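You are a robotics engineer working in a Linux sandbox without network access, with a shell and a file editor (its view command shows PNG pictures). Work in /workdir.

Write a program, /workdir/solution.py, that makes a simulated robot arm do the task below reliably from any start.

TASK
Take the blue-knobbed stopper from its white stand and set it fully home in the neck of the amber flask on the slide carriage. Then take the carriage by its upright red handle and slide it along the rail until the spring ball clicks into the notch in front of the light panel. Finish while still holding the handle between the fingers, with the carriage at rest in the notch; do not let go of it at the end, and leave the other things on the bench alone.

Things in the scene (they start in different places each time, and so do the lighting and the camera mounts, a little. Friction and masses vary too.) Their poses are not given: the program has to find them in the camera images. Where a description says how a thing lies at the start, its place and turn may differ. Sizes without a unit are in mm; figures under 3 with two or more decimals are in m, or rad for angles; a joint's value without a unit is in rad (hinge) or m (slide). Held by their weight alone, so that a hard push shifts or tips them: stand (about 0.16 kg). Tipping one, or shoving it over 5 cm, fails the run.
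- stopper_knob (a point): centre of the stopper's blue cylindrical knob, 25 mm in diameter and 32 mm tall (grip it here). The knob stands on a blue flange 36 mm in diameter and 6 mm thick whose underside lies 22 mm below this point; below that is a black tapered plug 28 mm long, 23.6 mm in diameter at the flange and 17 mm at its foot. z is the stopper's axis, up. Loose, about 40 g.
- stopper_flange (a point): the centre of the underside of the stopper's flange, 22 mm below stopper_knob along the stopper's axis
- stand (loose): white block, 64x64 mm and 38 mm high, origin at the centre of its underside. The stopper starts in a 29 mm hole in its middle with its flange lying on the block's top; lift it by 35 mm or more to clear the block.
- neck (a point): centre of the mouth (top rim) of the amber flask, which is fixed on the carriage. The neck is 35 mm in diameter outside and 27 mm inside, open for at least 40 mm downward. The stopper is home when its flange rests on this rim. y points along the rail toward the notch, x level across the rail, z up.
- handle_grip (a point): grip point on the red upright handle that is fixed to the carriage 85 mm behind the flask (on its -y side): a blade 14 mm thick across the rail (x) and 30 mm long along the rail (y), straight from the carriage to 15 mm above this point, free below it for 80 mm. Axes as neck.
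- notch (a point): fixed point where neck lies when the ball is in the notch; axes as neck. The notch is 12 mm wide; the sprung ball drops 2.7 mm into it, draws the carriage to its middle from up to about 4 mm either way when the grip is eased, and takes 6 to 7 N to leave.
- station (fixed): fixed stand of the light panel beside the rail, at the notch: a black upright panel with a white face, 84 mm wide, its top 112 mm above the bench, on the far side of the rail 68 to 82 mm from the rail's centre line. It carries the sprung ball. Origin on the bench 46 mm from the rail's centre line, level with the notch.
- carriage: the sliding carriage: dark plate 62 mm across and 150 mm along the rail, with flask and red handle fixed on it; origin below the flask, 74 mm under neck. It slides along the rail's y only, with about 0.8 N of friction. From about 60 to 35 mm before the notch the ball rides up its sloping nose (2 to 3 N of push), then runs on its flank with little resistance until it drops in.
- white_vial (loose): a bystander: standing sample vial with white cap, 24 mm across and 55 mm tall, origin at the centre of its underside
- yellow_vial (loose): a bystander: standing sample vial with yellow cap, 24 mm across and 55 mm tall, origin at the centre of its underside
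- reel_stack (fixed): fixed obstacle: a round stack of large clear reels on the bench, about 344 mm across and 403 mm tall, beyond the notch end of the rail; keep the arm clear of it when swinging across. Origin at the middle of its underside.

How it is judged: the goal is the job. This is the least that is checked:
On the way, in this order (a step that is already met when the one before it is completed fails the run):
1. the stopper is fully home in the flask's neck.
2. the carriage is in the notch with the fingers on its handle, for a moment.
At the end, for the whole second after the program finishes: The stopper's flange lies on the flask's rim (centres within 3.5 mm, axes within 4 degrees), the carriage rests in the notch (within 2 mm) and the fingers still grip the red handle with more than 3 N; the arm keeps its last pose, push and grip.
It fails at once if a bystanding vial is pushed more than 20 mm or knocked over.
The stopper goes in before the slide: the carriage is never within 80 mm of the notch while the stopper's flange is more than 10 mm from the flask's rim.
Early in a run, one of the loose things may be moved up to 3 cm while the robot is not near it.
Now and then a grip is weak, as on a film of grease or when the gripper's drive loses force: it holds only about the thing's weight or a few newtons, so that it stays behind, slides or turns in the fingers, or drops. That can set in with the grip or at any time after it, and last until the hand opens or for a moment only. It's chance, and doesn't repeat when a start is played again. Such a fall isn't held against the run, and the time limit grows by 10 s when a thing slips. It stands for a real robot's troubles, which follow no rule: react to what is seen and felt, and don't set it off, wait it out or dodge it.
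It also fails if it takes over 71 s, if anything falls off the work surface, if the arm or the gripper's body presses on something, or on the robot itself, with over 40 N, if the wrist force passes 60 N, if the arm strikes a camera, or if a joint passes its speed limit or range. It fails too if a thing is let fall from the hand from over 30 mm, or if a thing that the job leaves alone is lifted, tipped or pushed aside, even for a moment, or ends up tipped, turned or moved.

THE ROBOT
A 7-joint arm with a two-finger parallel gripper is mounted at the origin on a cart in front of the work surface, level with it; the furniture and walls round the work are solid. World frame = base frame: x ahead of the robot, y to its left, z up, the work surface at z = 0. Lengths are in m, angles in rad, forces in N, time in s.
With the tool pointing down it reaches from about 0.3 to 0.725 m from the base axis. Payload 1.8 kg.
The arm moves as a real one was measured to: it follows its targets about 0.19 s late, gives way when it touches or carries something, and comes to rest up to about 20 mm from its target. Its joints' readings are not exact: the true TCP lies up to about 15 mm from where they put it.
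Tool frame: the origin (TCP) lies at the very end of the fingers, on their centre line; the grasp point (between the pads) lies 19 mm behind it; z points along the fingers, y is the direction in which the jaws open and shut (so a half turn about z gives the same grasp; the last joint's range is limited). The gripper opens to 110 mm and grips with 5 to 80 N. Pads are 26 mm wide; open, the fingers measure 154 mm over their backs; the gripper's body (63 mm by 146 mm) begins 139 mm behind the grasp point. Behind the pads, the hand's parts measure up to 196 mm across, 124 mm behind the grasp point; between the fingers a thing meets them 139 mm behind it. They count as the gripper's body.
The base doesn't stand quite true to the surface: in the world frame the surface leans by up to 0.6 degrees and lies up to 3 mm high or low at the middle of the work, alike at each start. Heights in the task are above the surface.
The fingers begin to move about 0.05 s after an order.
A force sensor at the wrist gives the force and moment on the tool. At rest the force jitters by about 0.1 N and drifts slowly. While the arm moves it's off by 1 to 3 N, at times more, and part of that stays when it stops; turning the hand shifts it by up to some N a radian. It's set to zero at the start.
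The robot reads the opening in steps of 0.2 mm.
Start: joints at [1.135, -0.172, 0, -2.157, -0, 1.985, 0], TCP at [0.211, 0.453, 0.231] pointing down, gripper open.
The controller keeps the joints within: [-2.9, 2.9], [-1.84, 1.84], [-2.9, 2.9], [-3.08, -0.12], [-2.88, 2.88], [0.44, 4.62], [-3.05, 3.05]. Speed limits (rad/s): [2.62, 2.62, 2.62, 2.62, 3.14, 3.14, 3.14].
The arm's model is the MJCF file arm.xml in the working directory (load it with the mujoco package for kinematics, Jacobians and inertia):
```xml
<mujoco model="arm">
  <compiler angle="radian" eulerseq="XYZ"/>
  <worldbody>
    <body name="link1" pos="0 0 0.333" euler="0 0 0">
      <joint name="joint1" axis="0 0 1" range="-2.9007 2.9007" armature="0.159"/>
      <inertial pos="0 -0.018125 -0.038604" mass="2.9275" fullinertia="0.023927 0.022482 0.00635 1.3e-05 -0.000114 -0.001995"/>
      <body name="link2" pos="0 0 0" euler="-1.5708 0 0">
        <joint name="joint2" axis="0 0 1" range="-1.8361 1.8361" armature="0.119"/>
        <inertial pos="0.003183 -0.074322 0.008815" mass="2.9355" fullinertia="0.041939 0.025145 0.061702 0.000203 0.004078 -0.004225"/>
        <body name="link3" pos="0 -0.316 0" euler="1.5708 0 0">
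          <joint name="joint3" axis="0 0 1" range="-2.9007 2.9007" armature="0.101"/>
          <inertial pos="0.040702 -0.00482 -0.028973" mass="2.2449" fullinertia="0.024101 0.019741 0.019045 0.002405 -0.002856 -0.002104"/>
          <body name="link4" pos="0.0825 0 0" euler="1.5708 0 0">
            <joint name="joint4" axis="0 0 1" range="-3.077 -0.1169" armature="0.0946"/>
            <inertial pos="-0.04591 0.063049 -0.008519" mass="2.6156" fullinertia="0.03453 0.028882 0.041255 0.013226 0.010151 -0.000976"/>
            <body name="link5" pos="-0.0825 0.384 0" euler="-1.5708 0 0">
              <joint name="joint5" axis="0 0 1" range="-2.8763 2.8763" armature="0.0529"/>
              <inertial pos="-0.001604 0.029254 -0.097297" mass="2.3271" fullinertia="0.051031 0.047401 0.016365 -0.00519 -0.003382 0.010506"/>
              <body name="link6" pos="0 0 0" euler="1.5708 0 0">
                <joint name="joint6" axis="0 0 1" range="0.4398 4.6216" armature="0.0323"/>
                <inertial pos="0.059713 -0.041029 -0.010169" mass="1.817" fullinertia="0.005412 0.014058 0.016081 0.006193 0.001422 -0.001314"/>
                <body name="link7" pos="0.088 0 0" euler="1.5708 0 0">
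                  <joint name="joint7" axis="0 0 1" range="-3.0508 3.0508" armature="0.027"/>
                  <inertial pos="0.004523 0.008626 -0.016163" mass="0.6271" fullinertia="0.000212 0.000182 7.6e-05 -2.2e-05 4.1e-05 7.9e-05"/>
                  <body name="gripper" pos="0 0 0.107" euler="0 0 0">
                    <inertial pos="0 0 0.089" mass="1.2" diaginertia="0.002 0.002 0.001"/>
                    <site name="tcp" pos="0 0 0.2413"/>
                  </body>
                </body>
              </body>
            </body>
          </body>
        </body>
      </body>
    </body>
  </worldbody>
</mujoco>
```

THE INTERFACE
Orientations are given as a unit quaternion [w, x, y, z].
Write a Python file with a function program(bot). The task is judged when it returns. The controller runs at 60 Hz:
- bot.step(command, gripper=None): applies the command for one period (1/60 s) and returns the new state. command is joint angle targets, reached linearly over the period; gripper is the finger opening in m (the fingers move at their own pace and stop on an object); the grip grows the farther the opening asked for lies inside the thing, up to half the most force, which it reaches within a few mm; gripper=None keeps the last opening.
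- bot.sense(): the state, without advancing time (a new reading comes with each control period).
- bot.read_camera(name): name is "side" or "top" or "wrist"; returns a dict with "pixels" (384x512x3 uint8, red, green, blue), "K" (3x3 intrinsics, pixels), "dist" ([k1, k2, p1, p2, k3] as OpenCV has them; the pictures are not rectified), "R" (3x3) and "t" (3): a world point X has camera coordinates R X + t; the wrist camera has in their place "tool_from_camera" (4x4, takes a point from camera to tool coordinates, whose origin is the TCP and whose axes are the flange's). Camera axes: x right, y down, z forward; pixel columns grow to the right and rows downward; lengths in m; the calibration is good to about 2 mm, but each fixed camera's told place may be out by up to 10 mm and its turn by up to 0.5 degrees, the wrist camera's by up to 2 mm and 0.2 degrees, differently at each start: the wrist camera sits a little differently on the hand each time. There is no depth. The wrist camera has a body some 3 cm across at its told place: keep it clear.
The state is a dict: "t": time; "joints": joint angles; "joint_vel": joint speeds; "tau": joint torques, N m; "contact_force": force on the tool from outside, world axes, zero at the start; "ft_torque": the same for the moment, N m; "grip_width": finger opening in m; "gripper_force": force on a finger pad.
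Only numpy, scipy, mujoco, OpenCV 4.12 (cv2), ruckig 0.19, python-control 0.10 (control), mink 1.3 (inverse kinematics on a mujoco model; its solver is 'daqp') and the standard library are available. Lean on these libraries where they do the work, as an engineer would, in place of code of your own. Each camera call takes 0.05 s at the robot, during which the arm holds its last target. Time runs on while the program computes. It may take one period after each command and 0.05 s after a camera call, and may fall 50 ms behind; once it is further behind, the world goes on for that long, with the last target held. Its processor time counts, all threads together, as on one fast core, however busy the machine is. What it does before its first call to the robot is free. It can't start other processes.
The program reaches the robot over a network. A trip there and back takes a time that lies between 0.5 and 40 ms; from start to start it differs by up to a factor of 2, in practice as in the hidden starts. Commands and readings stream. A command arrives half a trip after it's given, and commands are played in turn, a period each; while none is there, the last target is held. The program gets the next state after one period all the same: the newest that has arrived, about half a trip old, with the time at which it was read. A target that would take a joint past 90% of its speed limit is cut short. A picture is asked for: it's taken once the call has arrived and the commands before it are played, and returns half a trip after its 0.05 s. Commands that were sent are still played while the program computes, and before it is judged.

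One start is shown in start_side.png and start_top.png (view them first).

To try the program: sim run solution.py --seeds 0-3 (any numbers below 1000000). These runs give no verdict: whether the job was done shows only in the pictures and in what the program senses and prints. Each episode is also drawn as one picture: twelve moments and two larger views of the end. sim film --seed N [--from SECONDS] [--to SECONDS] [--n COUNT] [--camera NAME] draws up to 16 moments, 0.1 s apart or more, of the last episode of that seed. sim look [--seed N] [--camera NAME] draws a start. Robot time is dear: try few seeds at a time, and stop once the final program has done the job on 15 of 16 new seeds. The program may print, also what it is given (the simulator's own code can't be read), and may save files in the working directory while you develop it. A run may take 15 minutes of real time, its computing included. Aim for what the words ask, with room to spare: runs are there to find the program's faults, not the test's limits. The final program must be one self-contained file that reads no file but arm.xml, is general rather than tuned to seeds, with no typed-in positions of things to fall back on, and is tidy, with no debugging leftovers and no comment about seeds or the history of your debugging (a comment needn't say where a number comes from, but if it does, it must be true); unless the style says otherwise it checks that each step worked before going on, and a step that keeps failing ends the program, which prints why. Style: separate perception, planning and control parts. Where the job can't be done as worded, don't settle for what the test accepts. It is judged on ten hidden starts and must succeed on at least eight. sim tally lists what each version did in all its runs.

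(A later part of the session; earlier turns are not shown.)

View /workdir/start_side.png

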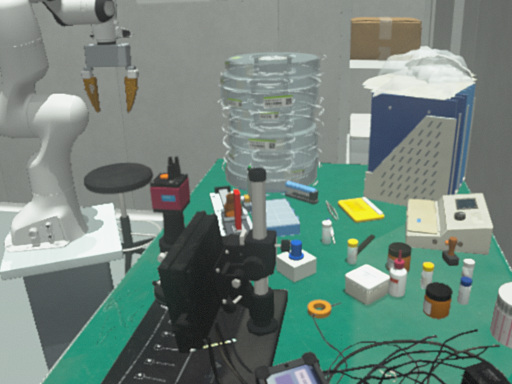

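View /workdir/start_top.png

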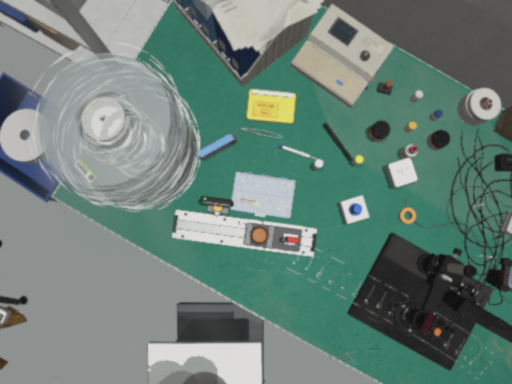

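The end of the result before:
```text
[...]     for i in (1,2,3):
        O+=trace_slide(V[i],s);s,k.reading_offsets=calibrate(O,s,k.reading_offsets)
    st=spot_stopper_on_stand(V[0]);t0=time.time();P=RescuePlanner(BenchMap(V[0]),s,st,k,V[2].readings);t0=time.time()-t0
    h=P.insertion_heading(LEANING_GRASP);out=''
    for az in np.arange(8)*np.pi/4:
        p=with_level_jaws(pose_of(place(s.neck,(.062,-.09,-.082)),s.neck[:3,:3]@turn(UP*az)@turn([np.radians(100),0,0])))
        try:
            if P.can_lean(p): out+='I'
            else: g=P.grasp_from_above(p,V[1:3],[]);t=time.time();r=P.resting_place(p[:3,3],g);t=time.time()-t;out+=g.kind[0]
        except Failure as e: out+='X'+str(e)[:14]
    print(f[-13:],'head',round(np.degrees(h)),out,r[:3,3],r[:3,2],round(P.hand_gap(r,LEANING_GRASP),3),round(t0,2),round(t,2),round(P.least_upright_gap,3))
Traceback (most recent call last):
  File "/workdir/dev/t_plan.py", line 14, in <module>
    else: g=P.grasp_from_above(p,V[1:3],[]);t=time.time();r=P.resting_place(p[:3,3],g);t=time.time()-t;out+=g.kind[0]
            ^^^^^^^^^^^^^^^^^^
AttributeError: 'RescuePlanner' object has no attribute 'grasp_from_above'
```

```bash
cd /workdir && cat > dev/t_plan.py <<'E'
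import pickle,glob,time
exec(open('solution.py').read())
np.set_printoptions(precision=2,suppress=True,linewidth=200)
for f in sorted(glob.glob('dev/logs/*.pkl'))[1:]:
    log,pics=pickle.load(open(f,'rb'));k=Kinematics();V=[View(c,s,k) for n,c,s in pics if n=='top' or s['t']>1]
    if len(V)<4: continue
    s=spot_slide(V[1]);O=[]
    for i in (1,2,3):
        O+=trace_slide(V[i],s);s,k.reading_offsets=calibrate(O,s,k.reading_offsets)
    st=spot_stopper_on_stand(V[0]);t0=time.time();P=RescuePlanner(BenchMap(V[0]),s,st,k,V[2].readings);t0=time.time()-t0
    h=P.insertion_heading(LEANING_GRASP);out='';T=0
    for az in np.arange(8)*np.pi/4:
        p=with_level_jaws(pose_of(place(s.neck,(.062,-.09,-.082)),s.neck[:3,:3]@turn(UP*az)@turn([np.radians(100),0,0])))
        try:
            if P.can_lean(p): out+='I'
            else: g=P.best_grasp(p,(knob_grasp(tilt_of(p)),end_grasp(tilt_of(p))),V[1:3],[]);t=time.time();r=P.resting_place(p[:3,3],g);T=max(T,time.time()-t);out+=g.kind[0]
        except Failure as e: out+='X'+str(e)[:14]
    print(f[-13:],'head',round(np.degrees(h)),out,r[:3,3],r[:3,2],round(P.hand_gap(r,LEANING_GRASP),3),round(t0,2),round(T,2),round(P.least_upright_gap,3))
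E
python dev/t_plan.py 2>&1 | tail -50
```

```text
222881116.pkl head 15 ekkkekkk [ 0.26 -0.34  0.01] [ 0.38  0.91 -0.17] 0.018 0.09 0.25 -0.01
222882951.pkl head -75 ekkkekkk [ 0.24 -0.35  0.01] [ 0.7   0.7  -0.17] 0.02 0.07 0.4 -0.01
222883507.pkl head 15 ekkkekke [ 0.47 -0.34  0.01] [ 0.91  0.38 -0.17] 0.012 0.05 0.63 -0.01
222991592.pkl head -90 ekkkeekk [ 0.25 -0.36  0.02] [ 0.98 -0.   -0.17] 0.021 0.05 0.49 -0.01
222991649.pkl head 15 ekkkekkk [ 0.34 -0.34  0.02] [-0.98  0.   -0.17] 0.028 0.05 0.64 -0.01
222994534.pkl head 15 ekkkeekk [ 0.36 -0.35  0.01] [ 0.98 -0.   -0.17] 0.028 0.06 0.71 -0.01
222998470.pkl head 30 ekkkeekk [ 0.32 -0.36  0.02] [ 0.98 -0.   -0.17] 0.031 0.06 0.65 -0.01
223014578.pkl head 15 ekkkeekk [ 0.35 -0.33  0.02] [-0.98  0.   -0.17] 0.023 0.04 0.36 -0.01
223063726.pkl head -90 ekkkekkk [ 0.32 -0.35  0.01] [ 0.98 -0.   -0.17] 0.021 0.05 0.37 -0.01
223071347.pkl head 15 ekkkeekk [ 0.25 -0.34  0.02] [ 0.98 -0.   -0.17] 0.03 0.04 0.32 -0.01
223072794.pkl head -75 ekkkekkk [ 0.23 -0.34  0.01] [ 0.7   0.7  -0.17] 0.022 0.13 0.51 -0.01
224316197.pkl head 15 ekkkekkk [ 0.32 -0.34  0.01] [-0.98  0.   -0.17] 0.016 0.04 0.28 -0.01
224321268.pkl head -90 ekkkeekk [ 0.36 -0.34  0.01] [ 0.98 -0.   -0.17] 0.024 0.07 0.66 -0.01
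224418131.pkl head 15 ekkkeekk [ 0.37 -0.33  0.02] [-0.98  0.   -0.17] 0.025 0.13 0.46 -0.01
224683532.pkl head 15 ekkkekkk [ 0.35 -0.24  0.02] [ 0.    0.98 -0.17] 0.018 0.05 0.28 -0.01
224706943.pkl head 15 ekkkekkk [ 0.25 -0.35  0.02] [ 0.98 -0.   -0.17] 0.023 0.16 0.45 -0.01
225107596.pkl head -90 ekkkeekk [ 0.36 -0.34  0.01] [ 0.98 -0.   -0.17] 0.024 0.05 0.44 -0.01
225193203.pkl head 15 ekkkekkk [ 0.25 -0.35  0.02] [ 0.98 -0.   -0.17] 0.023 0.08 0.46 -0.01
225205269.pkl head -90 ekkeekkk [ 0.31 -0.35  0.01] [-0.98  0.   -0.17] 0.024 0.05 0.57 -0.01
225454393.pkl head 30 eekkeekk [ 0.35 -0.38  0.02] [ 0.98 -0.   -0.17] 0.036 0.06 0.69 -0.01
225477442.pkl head -75 ekkkkkke [ 0.23 -0.33  0.02] [ 0.7   0.7  -0.17] 0.015 0.07 0.33 -0.01
225663204.pkl head -90 ekkkeekk [ 0.35 -0.32  0.01] [-0.98  0.   -0.17] 0.018 0.08 0.54 -0.01
225760475.pkl head -90 ekkkeekk [ 0.32 -0.34  0.01] [-0.98  0.   -0.17] 0.022 0.07 0.48 -0.01
225773126.pkl head 15 ekkkeekk [ 0.27 -0.32  0.01] [ 0.38  0.91 -0.17] 0.021 0.08 0.48 -0.01
225775951.pkl head -90 ekkkekkk [ 0.32 -0.35  0.01] [ 0.98 -0.   -0.17] 0.025 0.12 0.63 -0.01
```

```bash
cd /workdir && cat dev/logged.py dev/drop.py > dev/dropped.py && sim run dev/dropped.py --seeds 102 2>&1 | tail -50
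```

```text
seed 102: ran (59.32 s, 0.8 s of it while the program computed)
  peaks (forces smoothed over 0.04 s; joint_speed as a share of its limit): {'wrist_N': 5.85, 'joint_speed': 0.69}
  printed:
    [  0.0 s]   mount [0.    0.866 0.   ]
    [  0.0 s] finding the things: done
    [  2.4 s]   cal 3 [ 0.448 -0.135  0.097] 0.1287 [-0.03   0.262 -0.298 -0.22   0.737 -0.21  -0.018]
    [  3.4 s]   cal 6 [ 0.441 -0.132  0.096] 0.1282 [ 0.003  0.061 -0.358 -0.42   0.909 -0.869  0.673]
    [  5.0 s]   cal 7 [ 0.446 -0.127  0.096] 0.1285 [-0.069  0.545  0.288 -0.019  1.241 -0.792  0.33 ]
    [  5.0 s] surveying the slide: done
    [  6.8 s]   stopper [ 506.624 -442.61    58.34 ] change [-1.855 -3.036 -0.405] [-0.037  0.12  -0.   ]
    [  9.3 s]   held [-0.314 -0.27  -8.128] [0.098 0.137] w 21.8 f 40.0
    [ 10.0 s]   held [-0.44  -0.096 -7.461] [-0.872  0.124] w 21.8 f 40.0
    INJECT drop 11.6167 0.04316488656995333
    [ 12.3 s] seating the stopper: the stopper fell from the fingers
    [ 16.0 s]   found [ 537.728 -270.158   12.925] axis [ 0.224  0.954 -0.201] tilt 101.6
    [ 16.0 s] the flange is 185.4 mm beside and -78.7 mm above the rim's centre, tilted 101.5 degrees
    [ 16.0 s]   knob rest [ 0.478 -0.35   0.014] [ 0.91   0.377 -0.174]
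    [ 18.3 s]   stopper [ 537.304 -269.847   14.052] change [-0.424  0.31   1.128] [-0.924  0.242  0.117]
    [ 20.7 s]   held [-3.089 -0.201 -6.091] [56.744 -0.052] w 21.6 f 40.0
    [ 21.3 s]   held [-2.999 -0.023 -6.167] [56.793 -0.111] w 21.6 f 40.0
    [ 28.9 s] the stopper is laid down for a better grip
    [ 28.9 s]   heading -90
    [ 33.2 s]   stopper [ 472.878 -349.19    13.446] change [-5.005  0.43  -1.72 ] [ 0.107 -0.354 -0.207]
    [ 35.6 s]   held [ 1.902 -0.252  2.48 ] [-44.615   0.065] w 21.0 f 40.0
    [ 36.3 s]   held [ 1.882 -0.244  2.549] [-44.485   0.11 ] w 21.0 f 40.0
    [ 41.2 s]   held [ 1.961 -0.377  2.878] [-44.492   0.133] w 21.0 f 40.0
    [ 43.8 s]   inserted [-0.25  -0.421  1.606] [0.109 0.098 2.225]
    [ 49.3 s]   neck moved [ 3.549 -2.257  0.894] travel 128.39
    [ 49.3 s] the flange is 1.0 mm beside and 0.6 mm above the rim's centre, tilted 0.9 degrees
    [ 49.3 s] seating the stopper: done
    [ 50.2 s]   neck moved [ 0.006 -0.133  0.219] travel 128.30
    [ 54.8 s]   neck moved [ 0.371  0.025 -0.668] travel 25.87
    [ 54.8 s]   slip 0.1 force [-1.443 -0.959  0.779]
    [ 57.4 s]   neck moved [ 0.1   -0.053 -0.342] travel -0.51
    [ 57.4 s]   slip 0.1 force [-2.699 -0.9    1.94 ]
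    [ 57.8 s]   neck moved [-0.022  0.019 -0.028] travel -0.52
    [ 57.8 s] the carriage rests 0.5 mm from the notch, gripped with 40 N
    [ 57.8 s] sliding the carriage: done
    /workdir/dev/logs/226182337.pkl misfits [0.22, 0.3, 0.29, 0.18, 0.18, 0.16, 1.04, 1.33, 0.2, 0.2, 1.18, 0.48, 0.48, 0.92, 0.21, 0.21]
seed 102 drawn, picture: /workdir/pics/film_31_102.png
1 run
```

```bash
cd /workdir && sim run solution.py --seeds 200-203 2>&1 | tail -70
```

```text
seed 200: ran (28.37 s, 0.17 s of it while the program computed)
  peaks (forces smoothed over 0.04 s; joint_speed as a share of its limit): {'wrist_N': 4.58, 'joint_speed': 0.48}
  printed:
    [  0.0 s] finding the things: done
    [  4.8 s] surveying the slide: done
    [ 18.1 s] the flange is 0.7 mm beside and 0.6 mm above the rim's centre, tilted 0.5 degrees
    [ 18.1 s] seating the stopper: done
    [ 27.0 s] the carriage rests 0.1 mm from the notch, gripped with 40 N
    [ 27.0 s] sliding the carriage: done
seed 201: ran (28.42 s, 0.25 s of it while the program computed)
  peaks (forces smoothed over 0.04 s; joint_speed as a share of its limit): {'wrist_N': 5.44, 'joint_speed': 0.48}
  printed:
    [  0.0 s] finding the things: done
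    [  4.9 s] surveying the slide: done
    [ 18.6 s] the flange is 0.8 mm beside and 1.7 mm above the rim's centre, tilted 0.4 degrees
    [ 18.6 s] seating the stopper: done
    [ 27.0 s] the carriage rests 0.0 mm from the notch, gripped with 40 N
    [ 27.0 s] sliding the carriage: done
seed 202: ran (28.37 s, 0.34 s of it while the program computed)
  peaks (forces smoothed over 0.04 s; joint_speed as a share of its limit): {'wrist_N': 5.01, 'joint_speed': 0.49}
  printed:
    [  0.0 s] finding the things: done
    [  5.0 s] surveying the slide: done
    [ 18.6 s] the flange is 0.6 mm beside and 0.6 mm above the rim's centre, tilted 0.4 degrees
    [ 18.6 s] seating the stopper: done
    [ 27.0 s] the carriage rests 0.3 mm from the notch, gripped with 40 N
    [ 27.0 s] sliding the carriage: done
seed 203: ran (29.05 s, 0.22 s of it while the program computed)
  peaks (forces smoothed over 0.04 s; joint_speed as a share of its limit): {'wrist_N': 5.6, 'joint_speed': 0.48}
  printed:
    [  0.0 s] finding the things: done
    [  4.9 s] surveying the slide: done
    [ 18.9 s] the flange is 1.2 mm beside and 1.7 mm above the rim's centre, tilted 0.5 degrees
    [ 18.9 s] seating the stopper: done
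    [ 27.6 s] the carriage rests 0.2 mm from the notch, gripped with 40 N
    [ 27.6 s] sliding the carriage: done
seed 200 drawn, picture: /workdir/pics/film_35_200.png
seed 201 drawn, picture: /workdir/pics/film_35_201.png
seed 202 drawn, picture: /workdir/pics/film_35_202.png
seed 203 drawn, picture: /workdir/pics/film_35_203.png
4 run
```

View /workdir/pics/film_35_201.png

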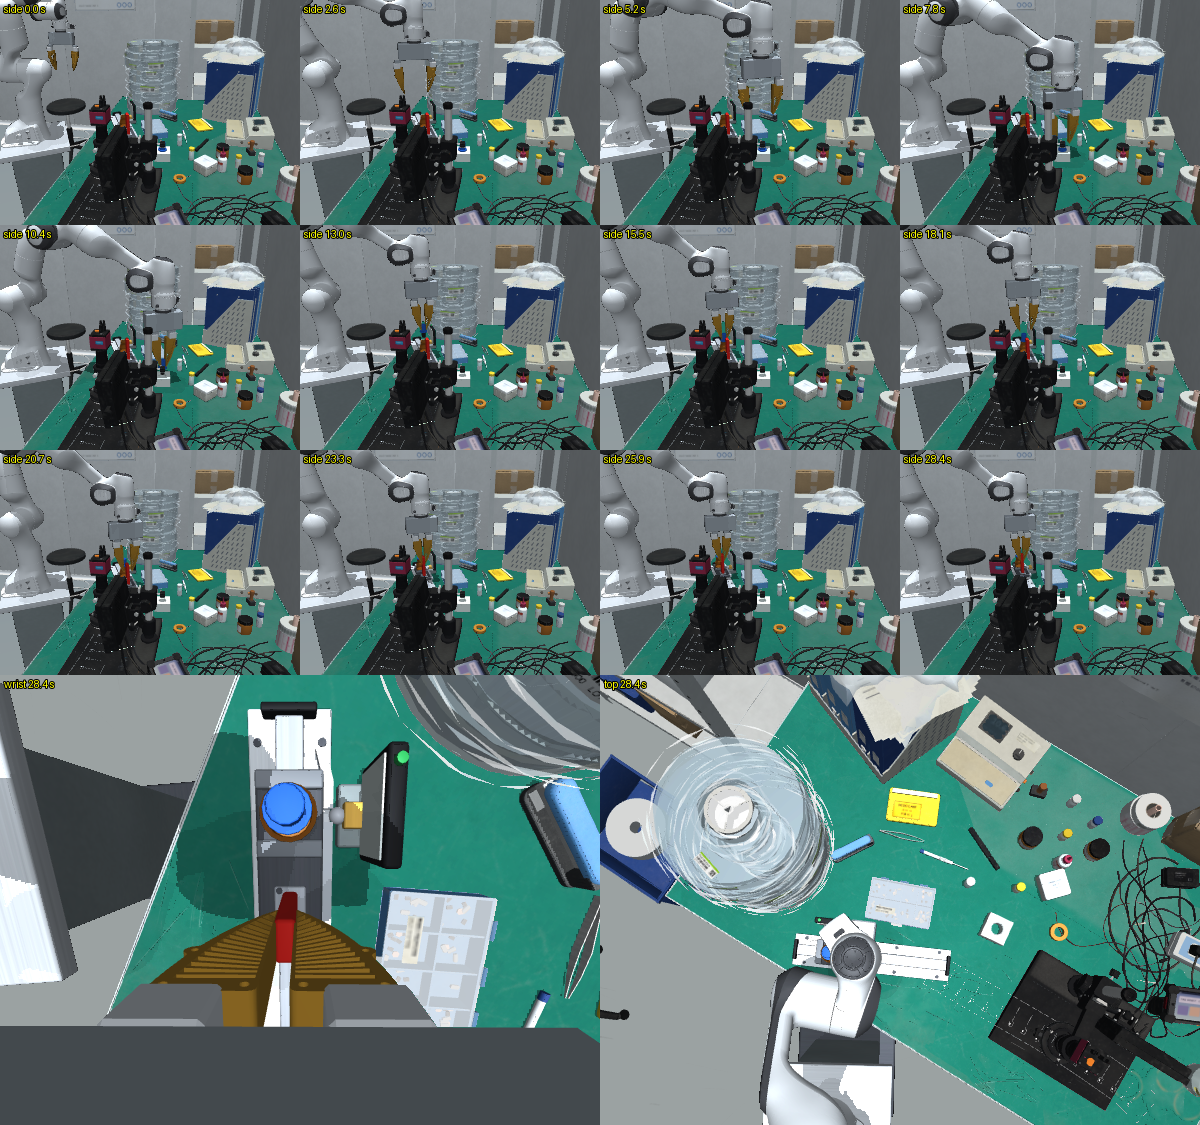

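```bash
cd /workdir && sim run solution.py --seeds 204-209 2>&1 | grep -v "finding the things: done\|drawn"
```

```text
seed 204: ran (28.49 s, 0.23 s of it while the program computed)
  peaks (forces smoothed over 0.04 s; joint_speed as a share of its limit): {'wrist_N': 5.93, 'joint_speed': 0.48}
  printed:
    [  5.0 s] surveying the slide: done
    [ 18.6 s] the flange is 1.3 mm beside and 2.1 mm above the rim's centre, tilted 0.7 degrees
    [ 18.6 s] seating the stopper: done
    [ 27.1 s] the carriage rests 0.4 mm from the notch, gripped with 40 N
    [ 27.1 s] sliding the carriage: done
seed 205: ran (28.18 s, 0.21 s of it while the program computed)
  peaks (forces smoothed over 0.04 s; joint_speed as a share of its limit): {'wrist_N': 4.86, 'joint_speed': 0.47}
  printed:
    [  4.8 s] surveying the slide: done
    [ 18.3 s] the flange is 0.7 mm beside and 0.4 mm above the rim's centre, tilted 0.7 degrees
    [ 18.3 s] seating the stopper: done
    [ 26.8 s] the carriage rests 0.3 mm from the notch, gripped with 40 N
    [ 26.8 s] sliding the carriage: done
seed 206: ran (28.15 s, 0.16 s of it while the program computed)
  peaks (forces smoothed over 0.04 s; joint_speed as a share of its limit): {'wrist_N': 5.21, 'joint_speed': 0.47}
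  printed:
    [  4.9 s] surveying the slide: done
    [ 18.5 s] the flange is 1.1 mm beside and 0.9 mm above the rim's centre, tilted 0.5 degrees
    [ 18.5 s] seating the stopper: done
    [ 26.7 s] the carriage rests 0.3 mm from the notch, gripped with 40 N
    [ 26.7 s] sliding the carriage: done
seed 207: ran (28.91 s, 0.17 s of it while the program computed)
  peaks (forces smoothed over 0.04 s; joint_speed as a share of its limit): {'wrist_N': 5.34, 'joint_speed': 0.49}
  printed:
    [  4.9 s] surveying the slide: done
    [ 19.0 s] the flange is 1.3 mm beside and 2.6 mm above the rim's centre, tilted 0.7 degrees
    [ 19.0 s] seating the stopper: done
    [ 27.5 s] the carriage rests 0.4 mm from the notch, gripped with 40 N
    [ 27.5 s] sliding the carriage: done
seed 208: ran (28.96 s, 0.11 s of it while the program computed)
  peaks (forces smoothed over 0.04 s; joint_speed as a share of its limit): {'wrist_N': 5.39, 'joint_speed': 0.47}
  printed:
    [  4.8 s] surveying the slide: done
    [ 18.5 s] the flange is 1.1 mm beside and 1.2 mm above the rim's centre, tilted 0.1 degrees
    [ 18.5 s] seating the stopper: done
    [ 27.6 s] the carriage rests 0.2 mm from the notch, gripped with 40 N
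    [ 27.6 s] sliding the carriage: done
seed 209: ran (29.27 s, 0.23 s of it while the program computed)
  peaks (forces smoothed over 0.04 s; joint_speed as a share of its limit): {'wrist_N': 5.97, 'joint_speed': 0.48}
  printed:
    [  4.8 s] surveying the slide: done
    [ 18.7 s] the flange is 1.4 mm beside and 1.1 mm above the rim's centre, tilted 0.2 degrees
    [ 18.7 s] seating the stopper: done
    [ 27.9 s] the carriage rests 0.2 mm from the notch, gripped with 40 N
    [ 27.9 s] sliding the carriage: done
6 run
```

```bash
cd /workdir && sim run solution.py --seeds 210-215 2>&1 | grep -v "finding the things: done\|drawn"; sim tally | tail -4; ls pics | grep "_2[01][0-9].png"
```

```text
seed 210: ran (28.57 s, 0.19 s of it while the program computed)
  peaks (forces smoothed over 0.04 s; joint_speed as a share of its limit): {'wrist_N': 5.42, 'joint_speed': 0.48}
  printed:
    [  5.0 s] surveying the slide: done
    [ 18.7 s] the flange is 0.5 mm beside and 0.4 mm above the rim's centre, tilted 0.4 degrees
    [ 18.7 s] seating the stopper: done
    [ 27.2 s] the carriage rests 0.5 mm from the notch, gripped with 40 N
    [ 27.2 s] sliding the carriage: done
seed 211: ran (29.12 s, 0.2 s of it while the program computed)
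  peaks (forces smoothed over 0.04 s; joint_speed as a share of its limit): {'wrist_N': 5.77, 'joint_speed': 0.47}
  printed:
    [  4.9 s] surveying the slide: done
    [ 18.3 s] the flange is 0.8 mm beside and 1.6 mm above the rim's centre, tilted 0.4 degrees
    [ 18.3 s] seating the stopper: done
    [ 27.7 s] the carriage rests 0.2 mm from the notch, gripped with 40 N
    [ 27.7 s] sliding the carriage: done
seed 212: ran (28.38 s, 0.21 s of it while the program computed)
  peaks (forces smoothed over 0.04 s; joint_speed as a share of its limit): {'wrist_N': 5.1, 'joint_speed': 0.48}
  printed:
    [  4.8 s] surveying the slide: done
    [ 18.4 s] the flange is 0.7 mm beside and 1.2 mm above the rim's centre, tilted 0.4 degrees
    [ 18.4 s] seating the stopper: done
    [ 27.0 s] the carriage rests 0.6 mm from the notch, gripped with 40 N
    [ 27.0 s] sliding the carriage: done
seed 213: ran (29.7 s, 0.19 s of it while the program computed)
  peaks (forces smoothed over 0.04 s; joint_speed as a share of its limit): {'wrist_N': 6.28, 'joint_speed': 0.48}
  printed:
    [  4.9 s] surveying the slide: done
    [ 19.2 s] the flange is 1.3 mm beside and 1.4 mm above the rim's centre, tilted 0.4 degrees
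    [ 19.2 s] seating the stopper: done
    [ 28.3 s] the carriage rests 0.0 mm from the notch, gripped with 40 N
    [ 28.3 s] sliding the carriage: done
seed 214: ran (29.51 s, 0.19 s of it while the program computed)
  peaks (forces smoothed over 0.04 s; joint_speed as a share of its limit): {'wrist_N': 5.22, 'joint_speed': 0.48}
  printed:
    [  4.9 s] surveying the slide: done
    [ 18.8 s] the flange is 1.1 mm beside and 1.5 mm above the rim's centre, tilted 0.3 degrees
    [ 18.8 s] seating the stopper: done
    [ 28.1 s] the carriage rests 0.1 mm from the notch, gripped with 40 N
    [ 28.1 s] sliding the carriage: done
seed 215: ran (28.37 s, 0.18 s of it while the program computed)
  peaks (forces smoothed over 0.04 s; joint_speed as a share of its limit): {'wrist_N': 4.95, 'joint_speed': 0.49}
  printed:
    [  4.8 s] surveying the slide: done
    [ 19.0 s] the flange is 1.4 mm beside and 0.9 mm above the rim's centre, tilted 0.5 degrees
    [ 19.0 s] seating the stopper: done
    [ 27.0 s] the carriage rests 0.4 mm from the notch, gripped with 40 N
    [ 27.0 s] sliding the carriage: done
6 run
version 9, dev/weakened.py: 2 runs, on seeds 15,25; peak wrist force 6 N, highest fall 0 mm, largest shift of a thing to be left alone 3 mm
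version 10, dev/dropped.py: 4 runs, on seeds 101-104; peak wrist force 7 N, highest fall 94 mm, largest shift of a thing to be left alone 0 mm
version 11, dev/dropped.py: 1 runs, on seeds 102; peak wrist force 6 N, highest fall 73 mm, largest shift of a thing to be left alone 0 mm
version 12, solution.py as it stands: 16 runs, on seeds 200-215; peak wrist force 6 N, highest fall 0 mm, largest shift of a thing to be left alone 0 mm
film_35_200.png
film_35_201.png
film_35_202.png
film_35_203.png
film_41_204.png
film_41_205.png
film_41_206.png
film_41_207.png
film_41_208.png
film_41_209.png
film_47_210.png
film_47_211.png
film_47_212.png
film_47_213.png
film_47_214.png
film_47_215.png
```

```bash
cd /workdir && python - <<'E'
import cv2,glob,numpy as np
T=[]
for s in range(200,216):
    im=cv2.imread(glob.glob(f'pics/film_*_{s}.png')[0])[700:980,170:450]
    im=cv2.resize(im,(450,450),interpolation=cv2.INTER_CUBIC);cv2.putText(im,str(s),(5,25),0,.9,(0,255,255),2);T.append(im)
cv2.imwrite('dev/ends.png',np.vstack([np.hstack(T[i:i+4]) for i in range(0,16,4)]))
E
sim film --seed 207 --from 14.5 --to 28.8 --n 6 --camera side; grep -n -i "seed\|debug\|DBG\|TODO" solution.py; grep -n "open(\|from_xml\|print(" solution.py; wc -l solution.py
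```

View /workdir/dev/ends.png

```text
picture: /workdir/pics/part_3_207.png
74:        self.model = mujoco.MjModel.from_xml_path("arm.xml")
1015:        print(f"[{self.arm.state['t']:5.1f} s] {message}")
1333:        print(f"Stopped: {failure}")
1333 solution.py
```

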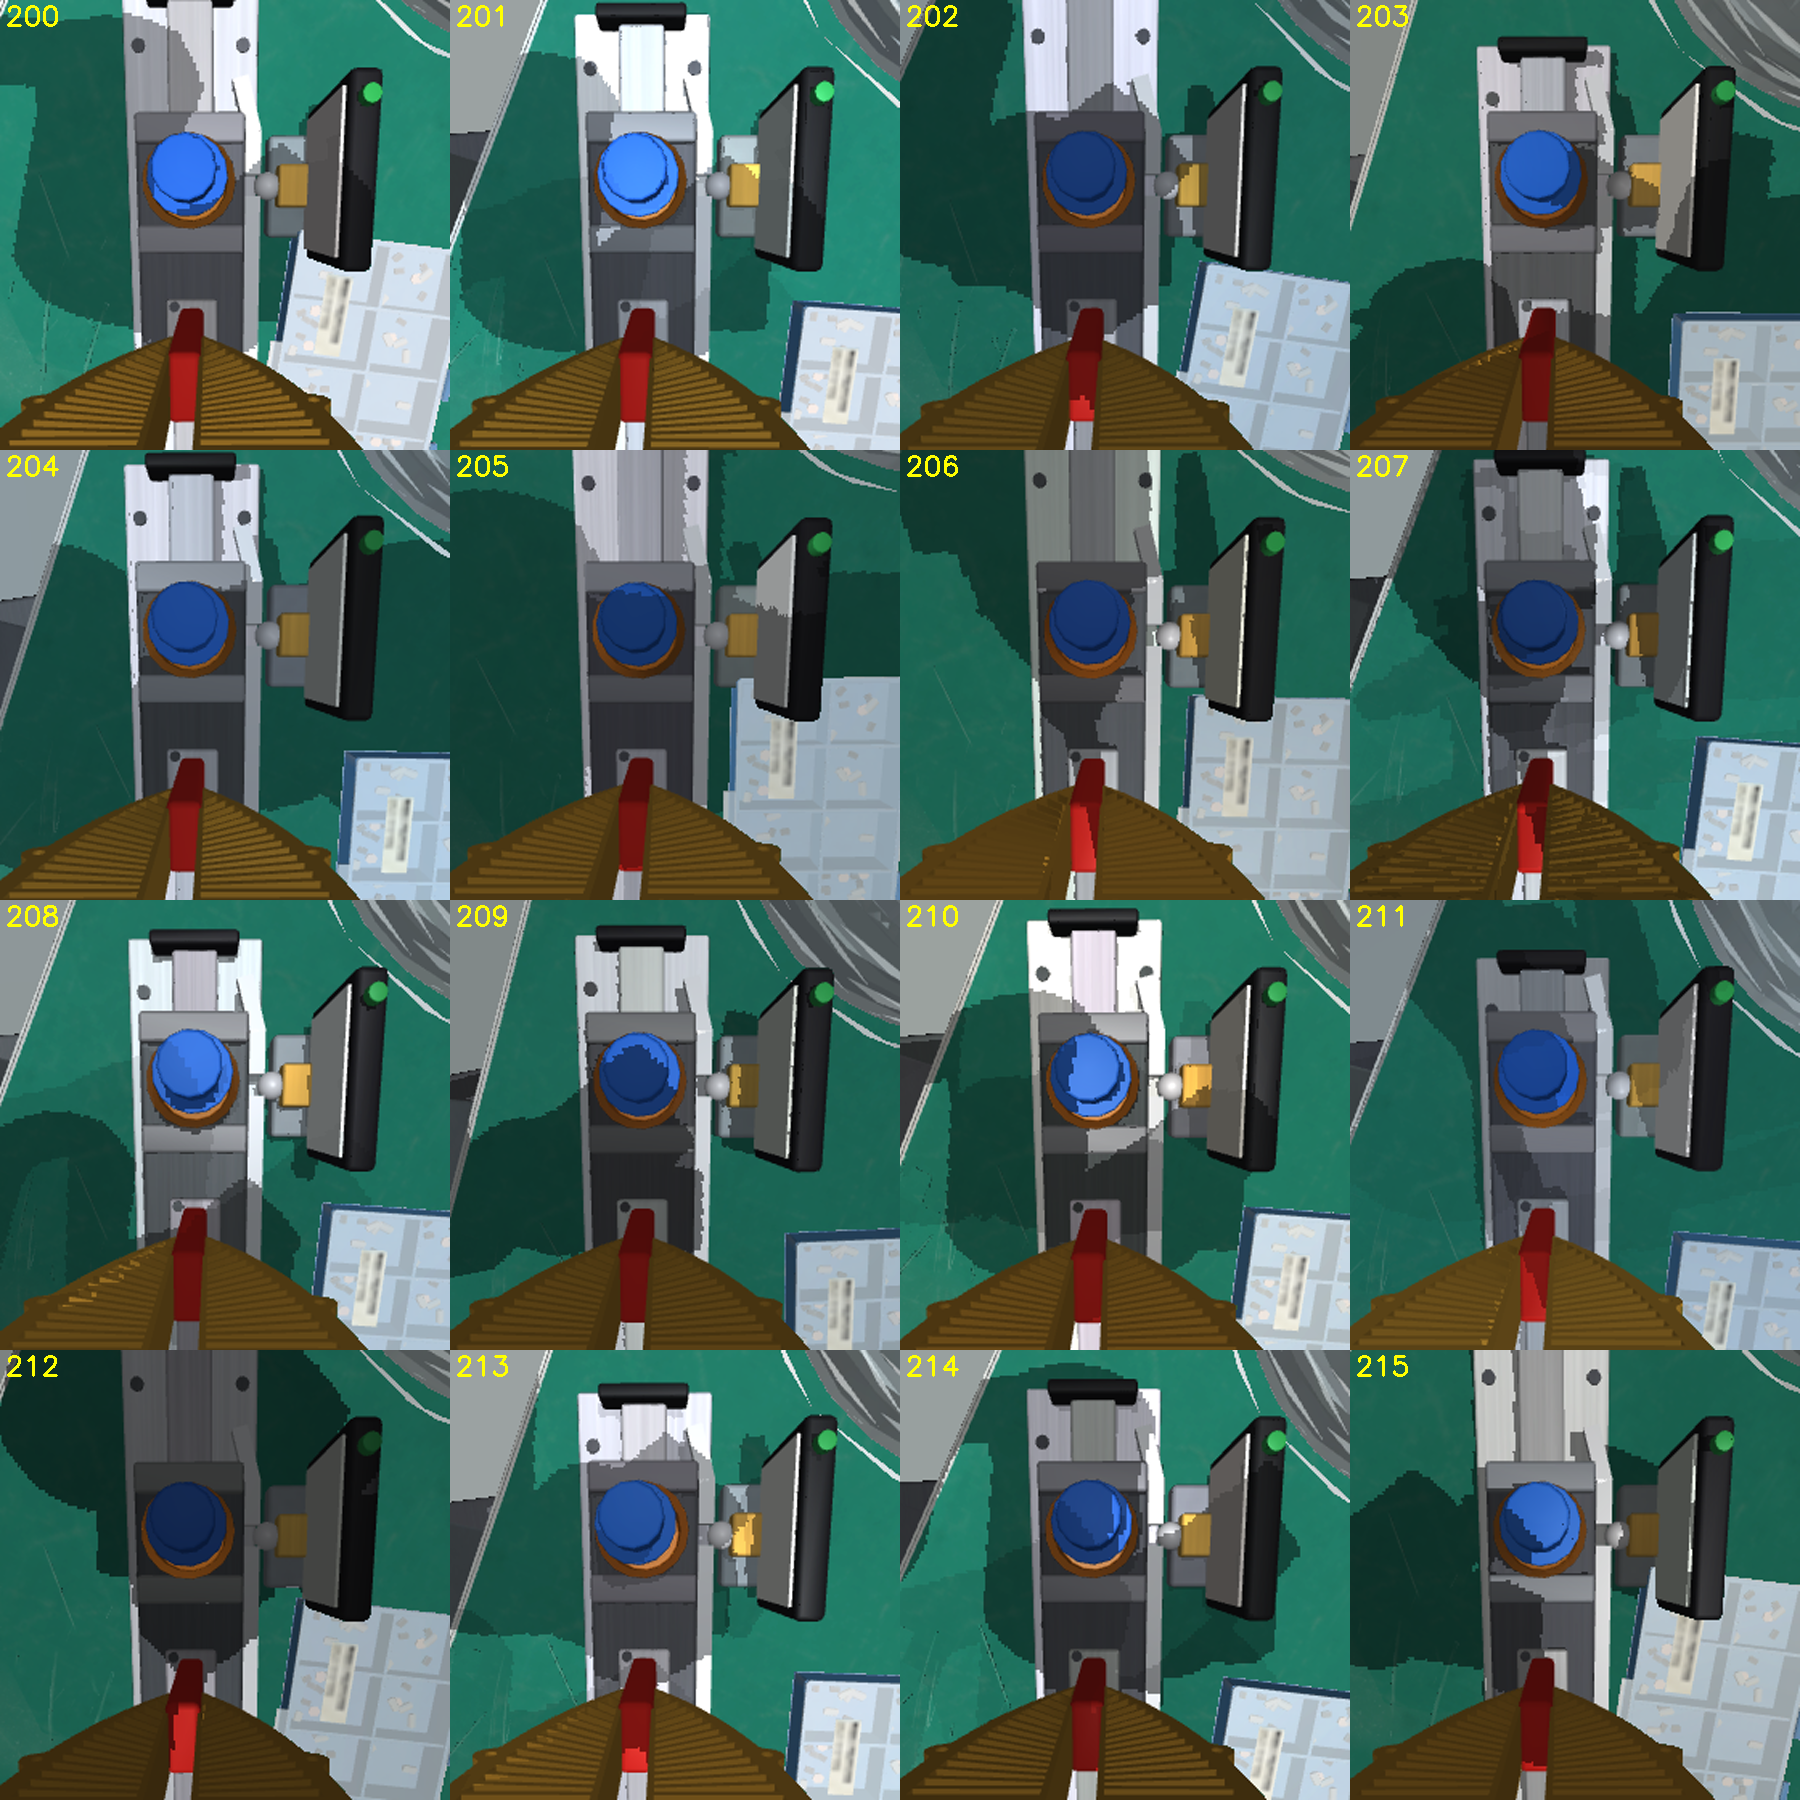

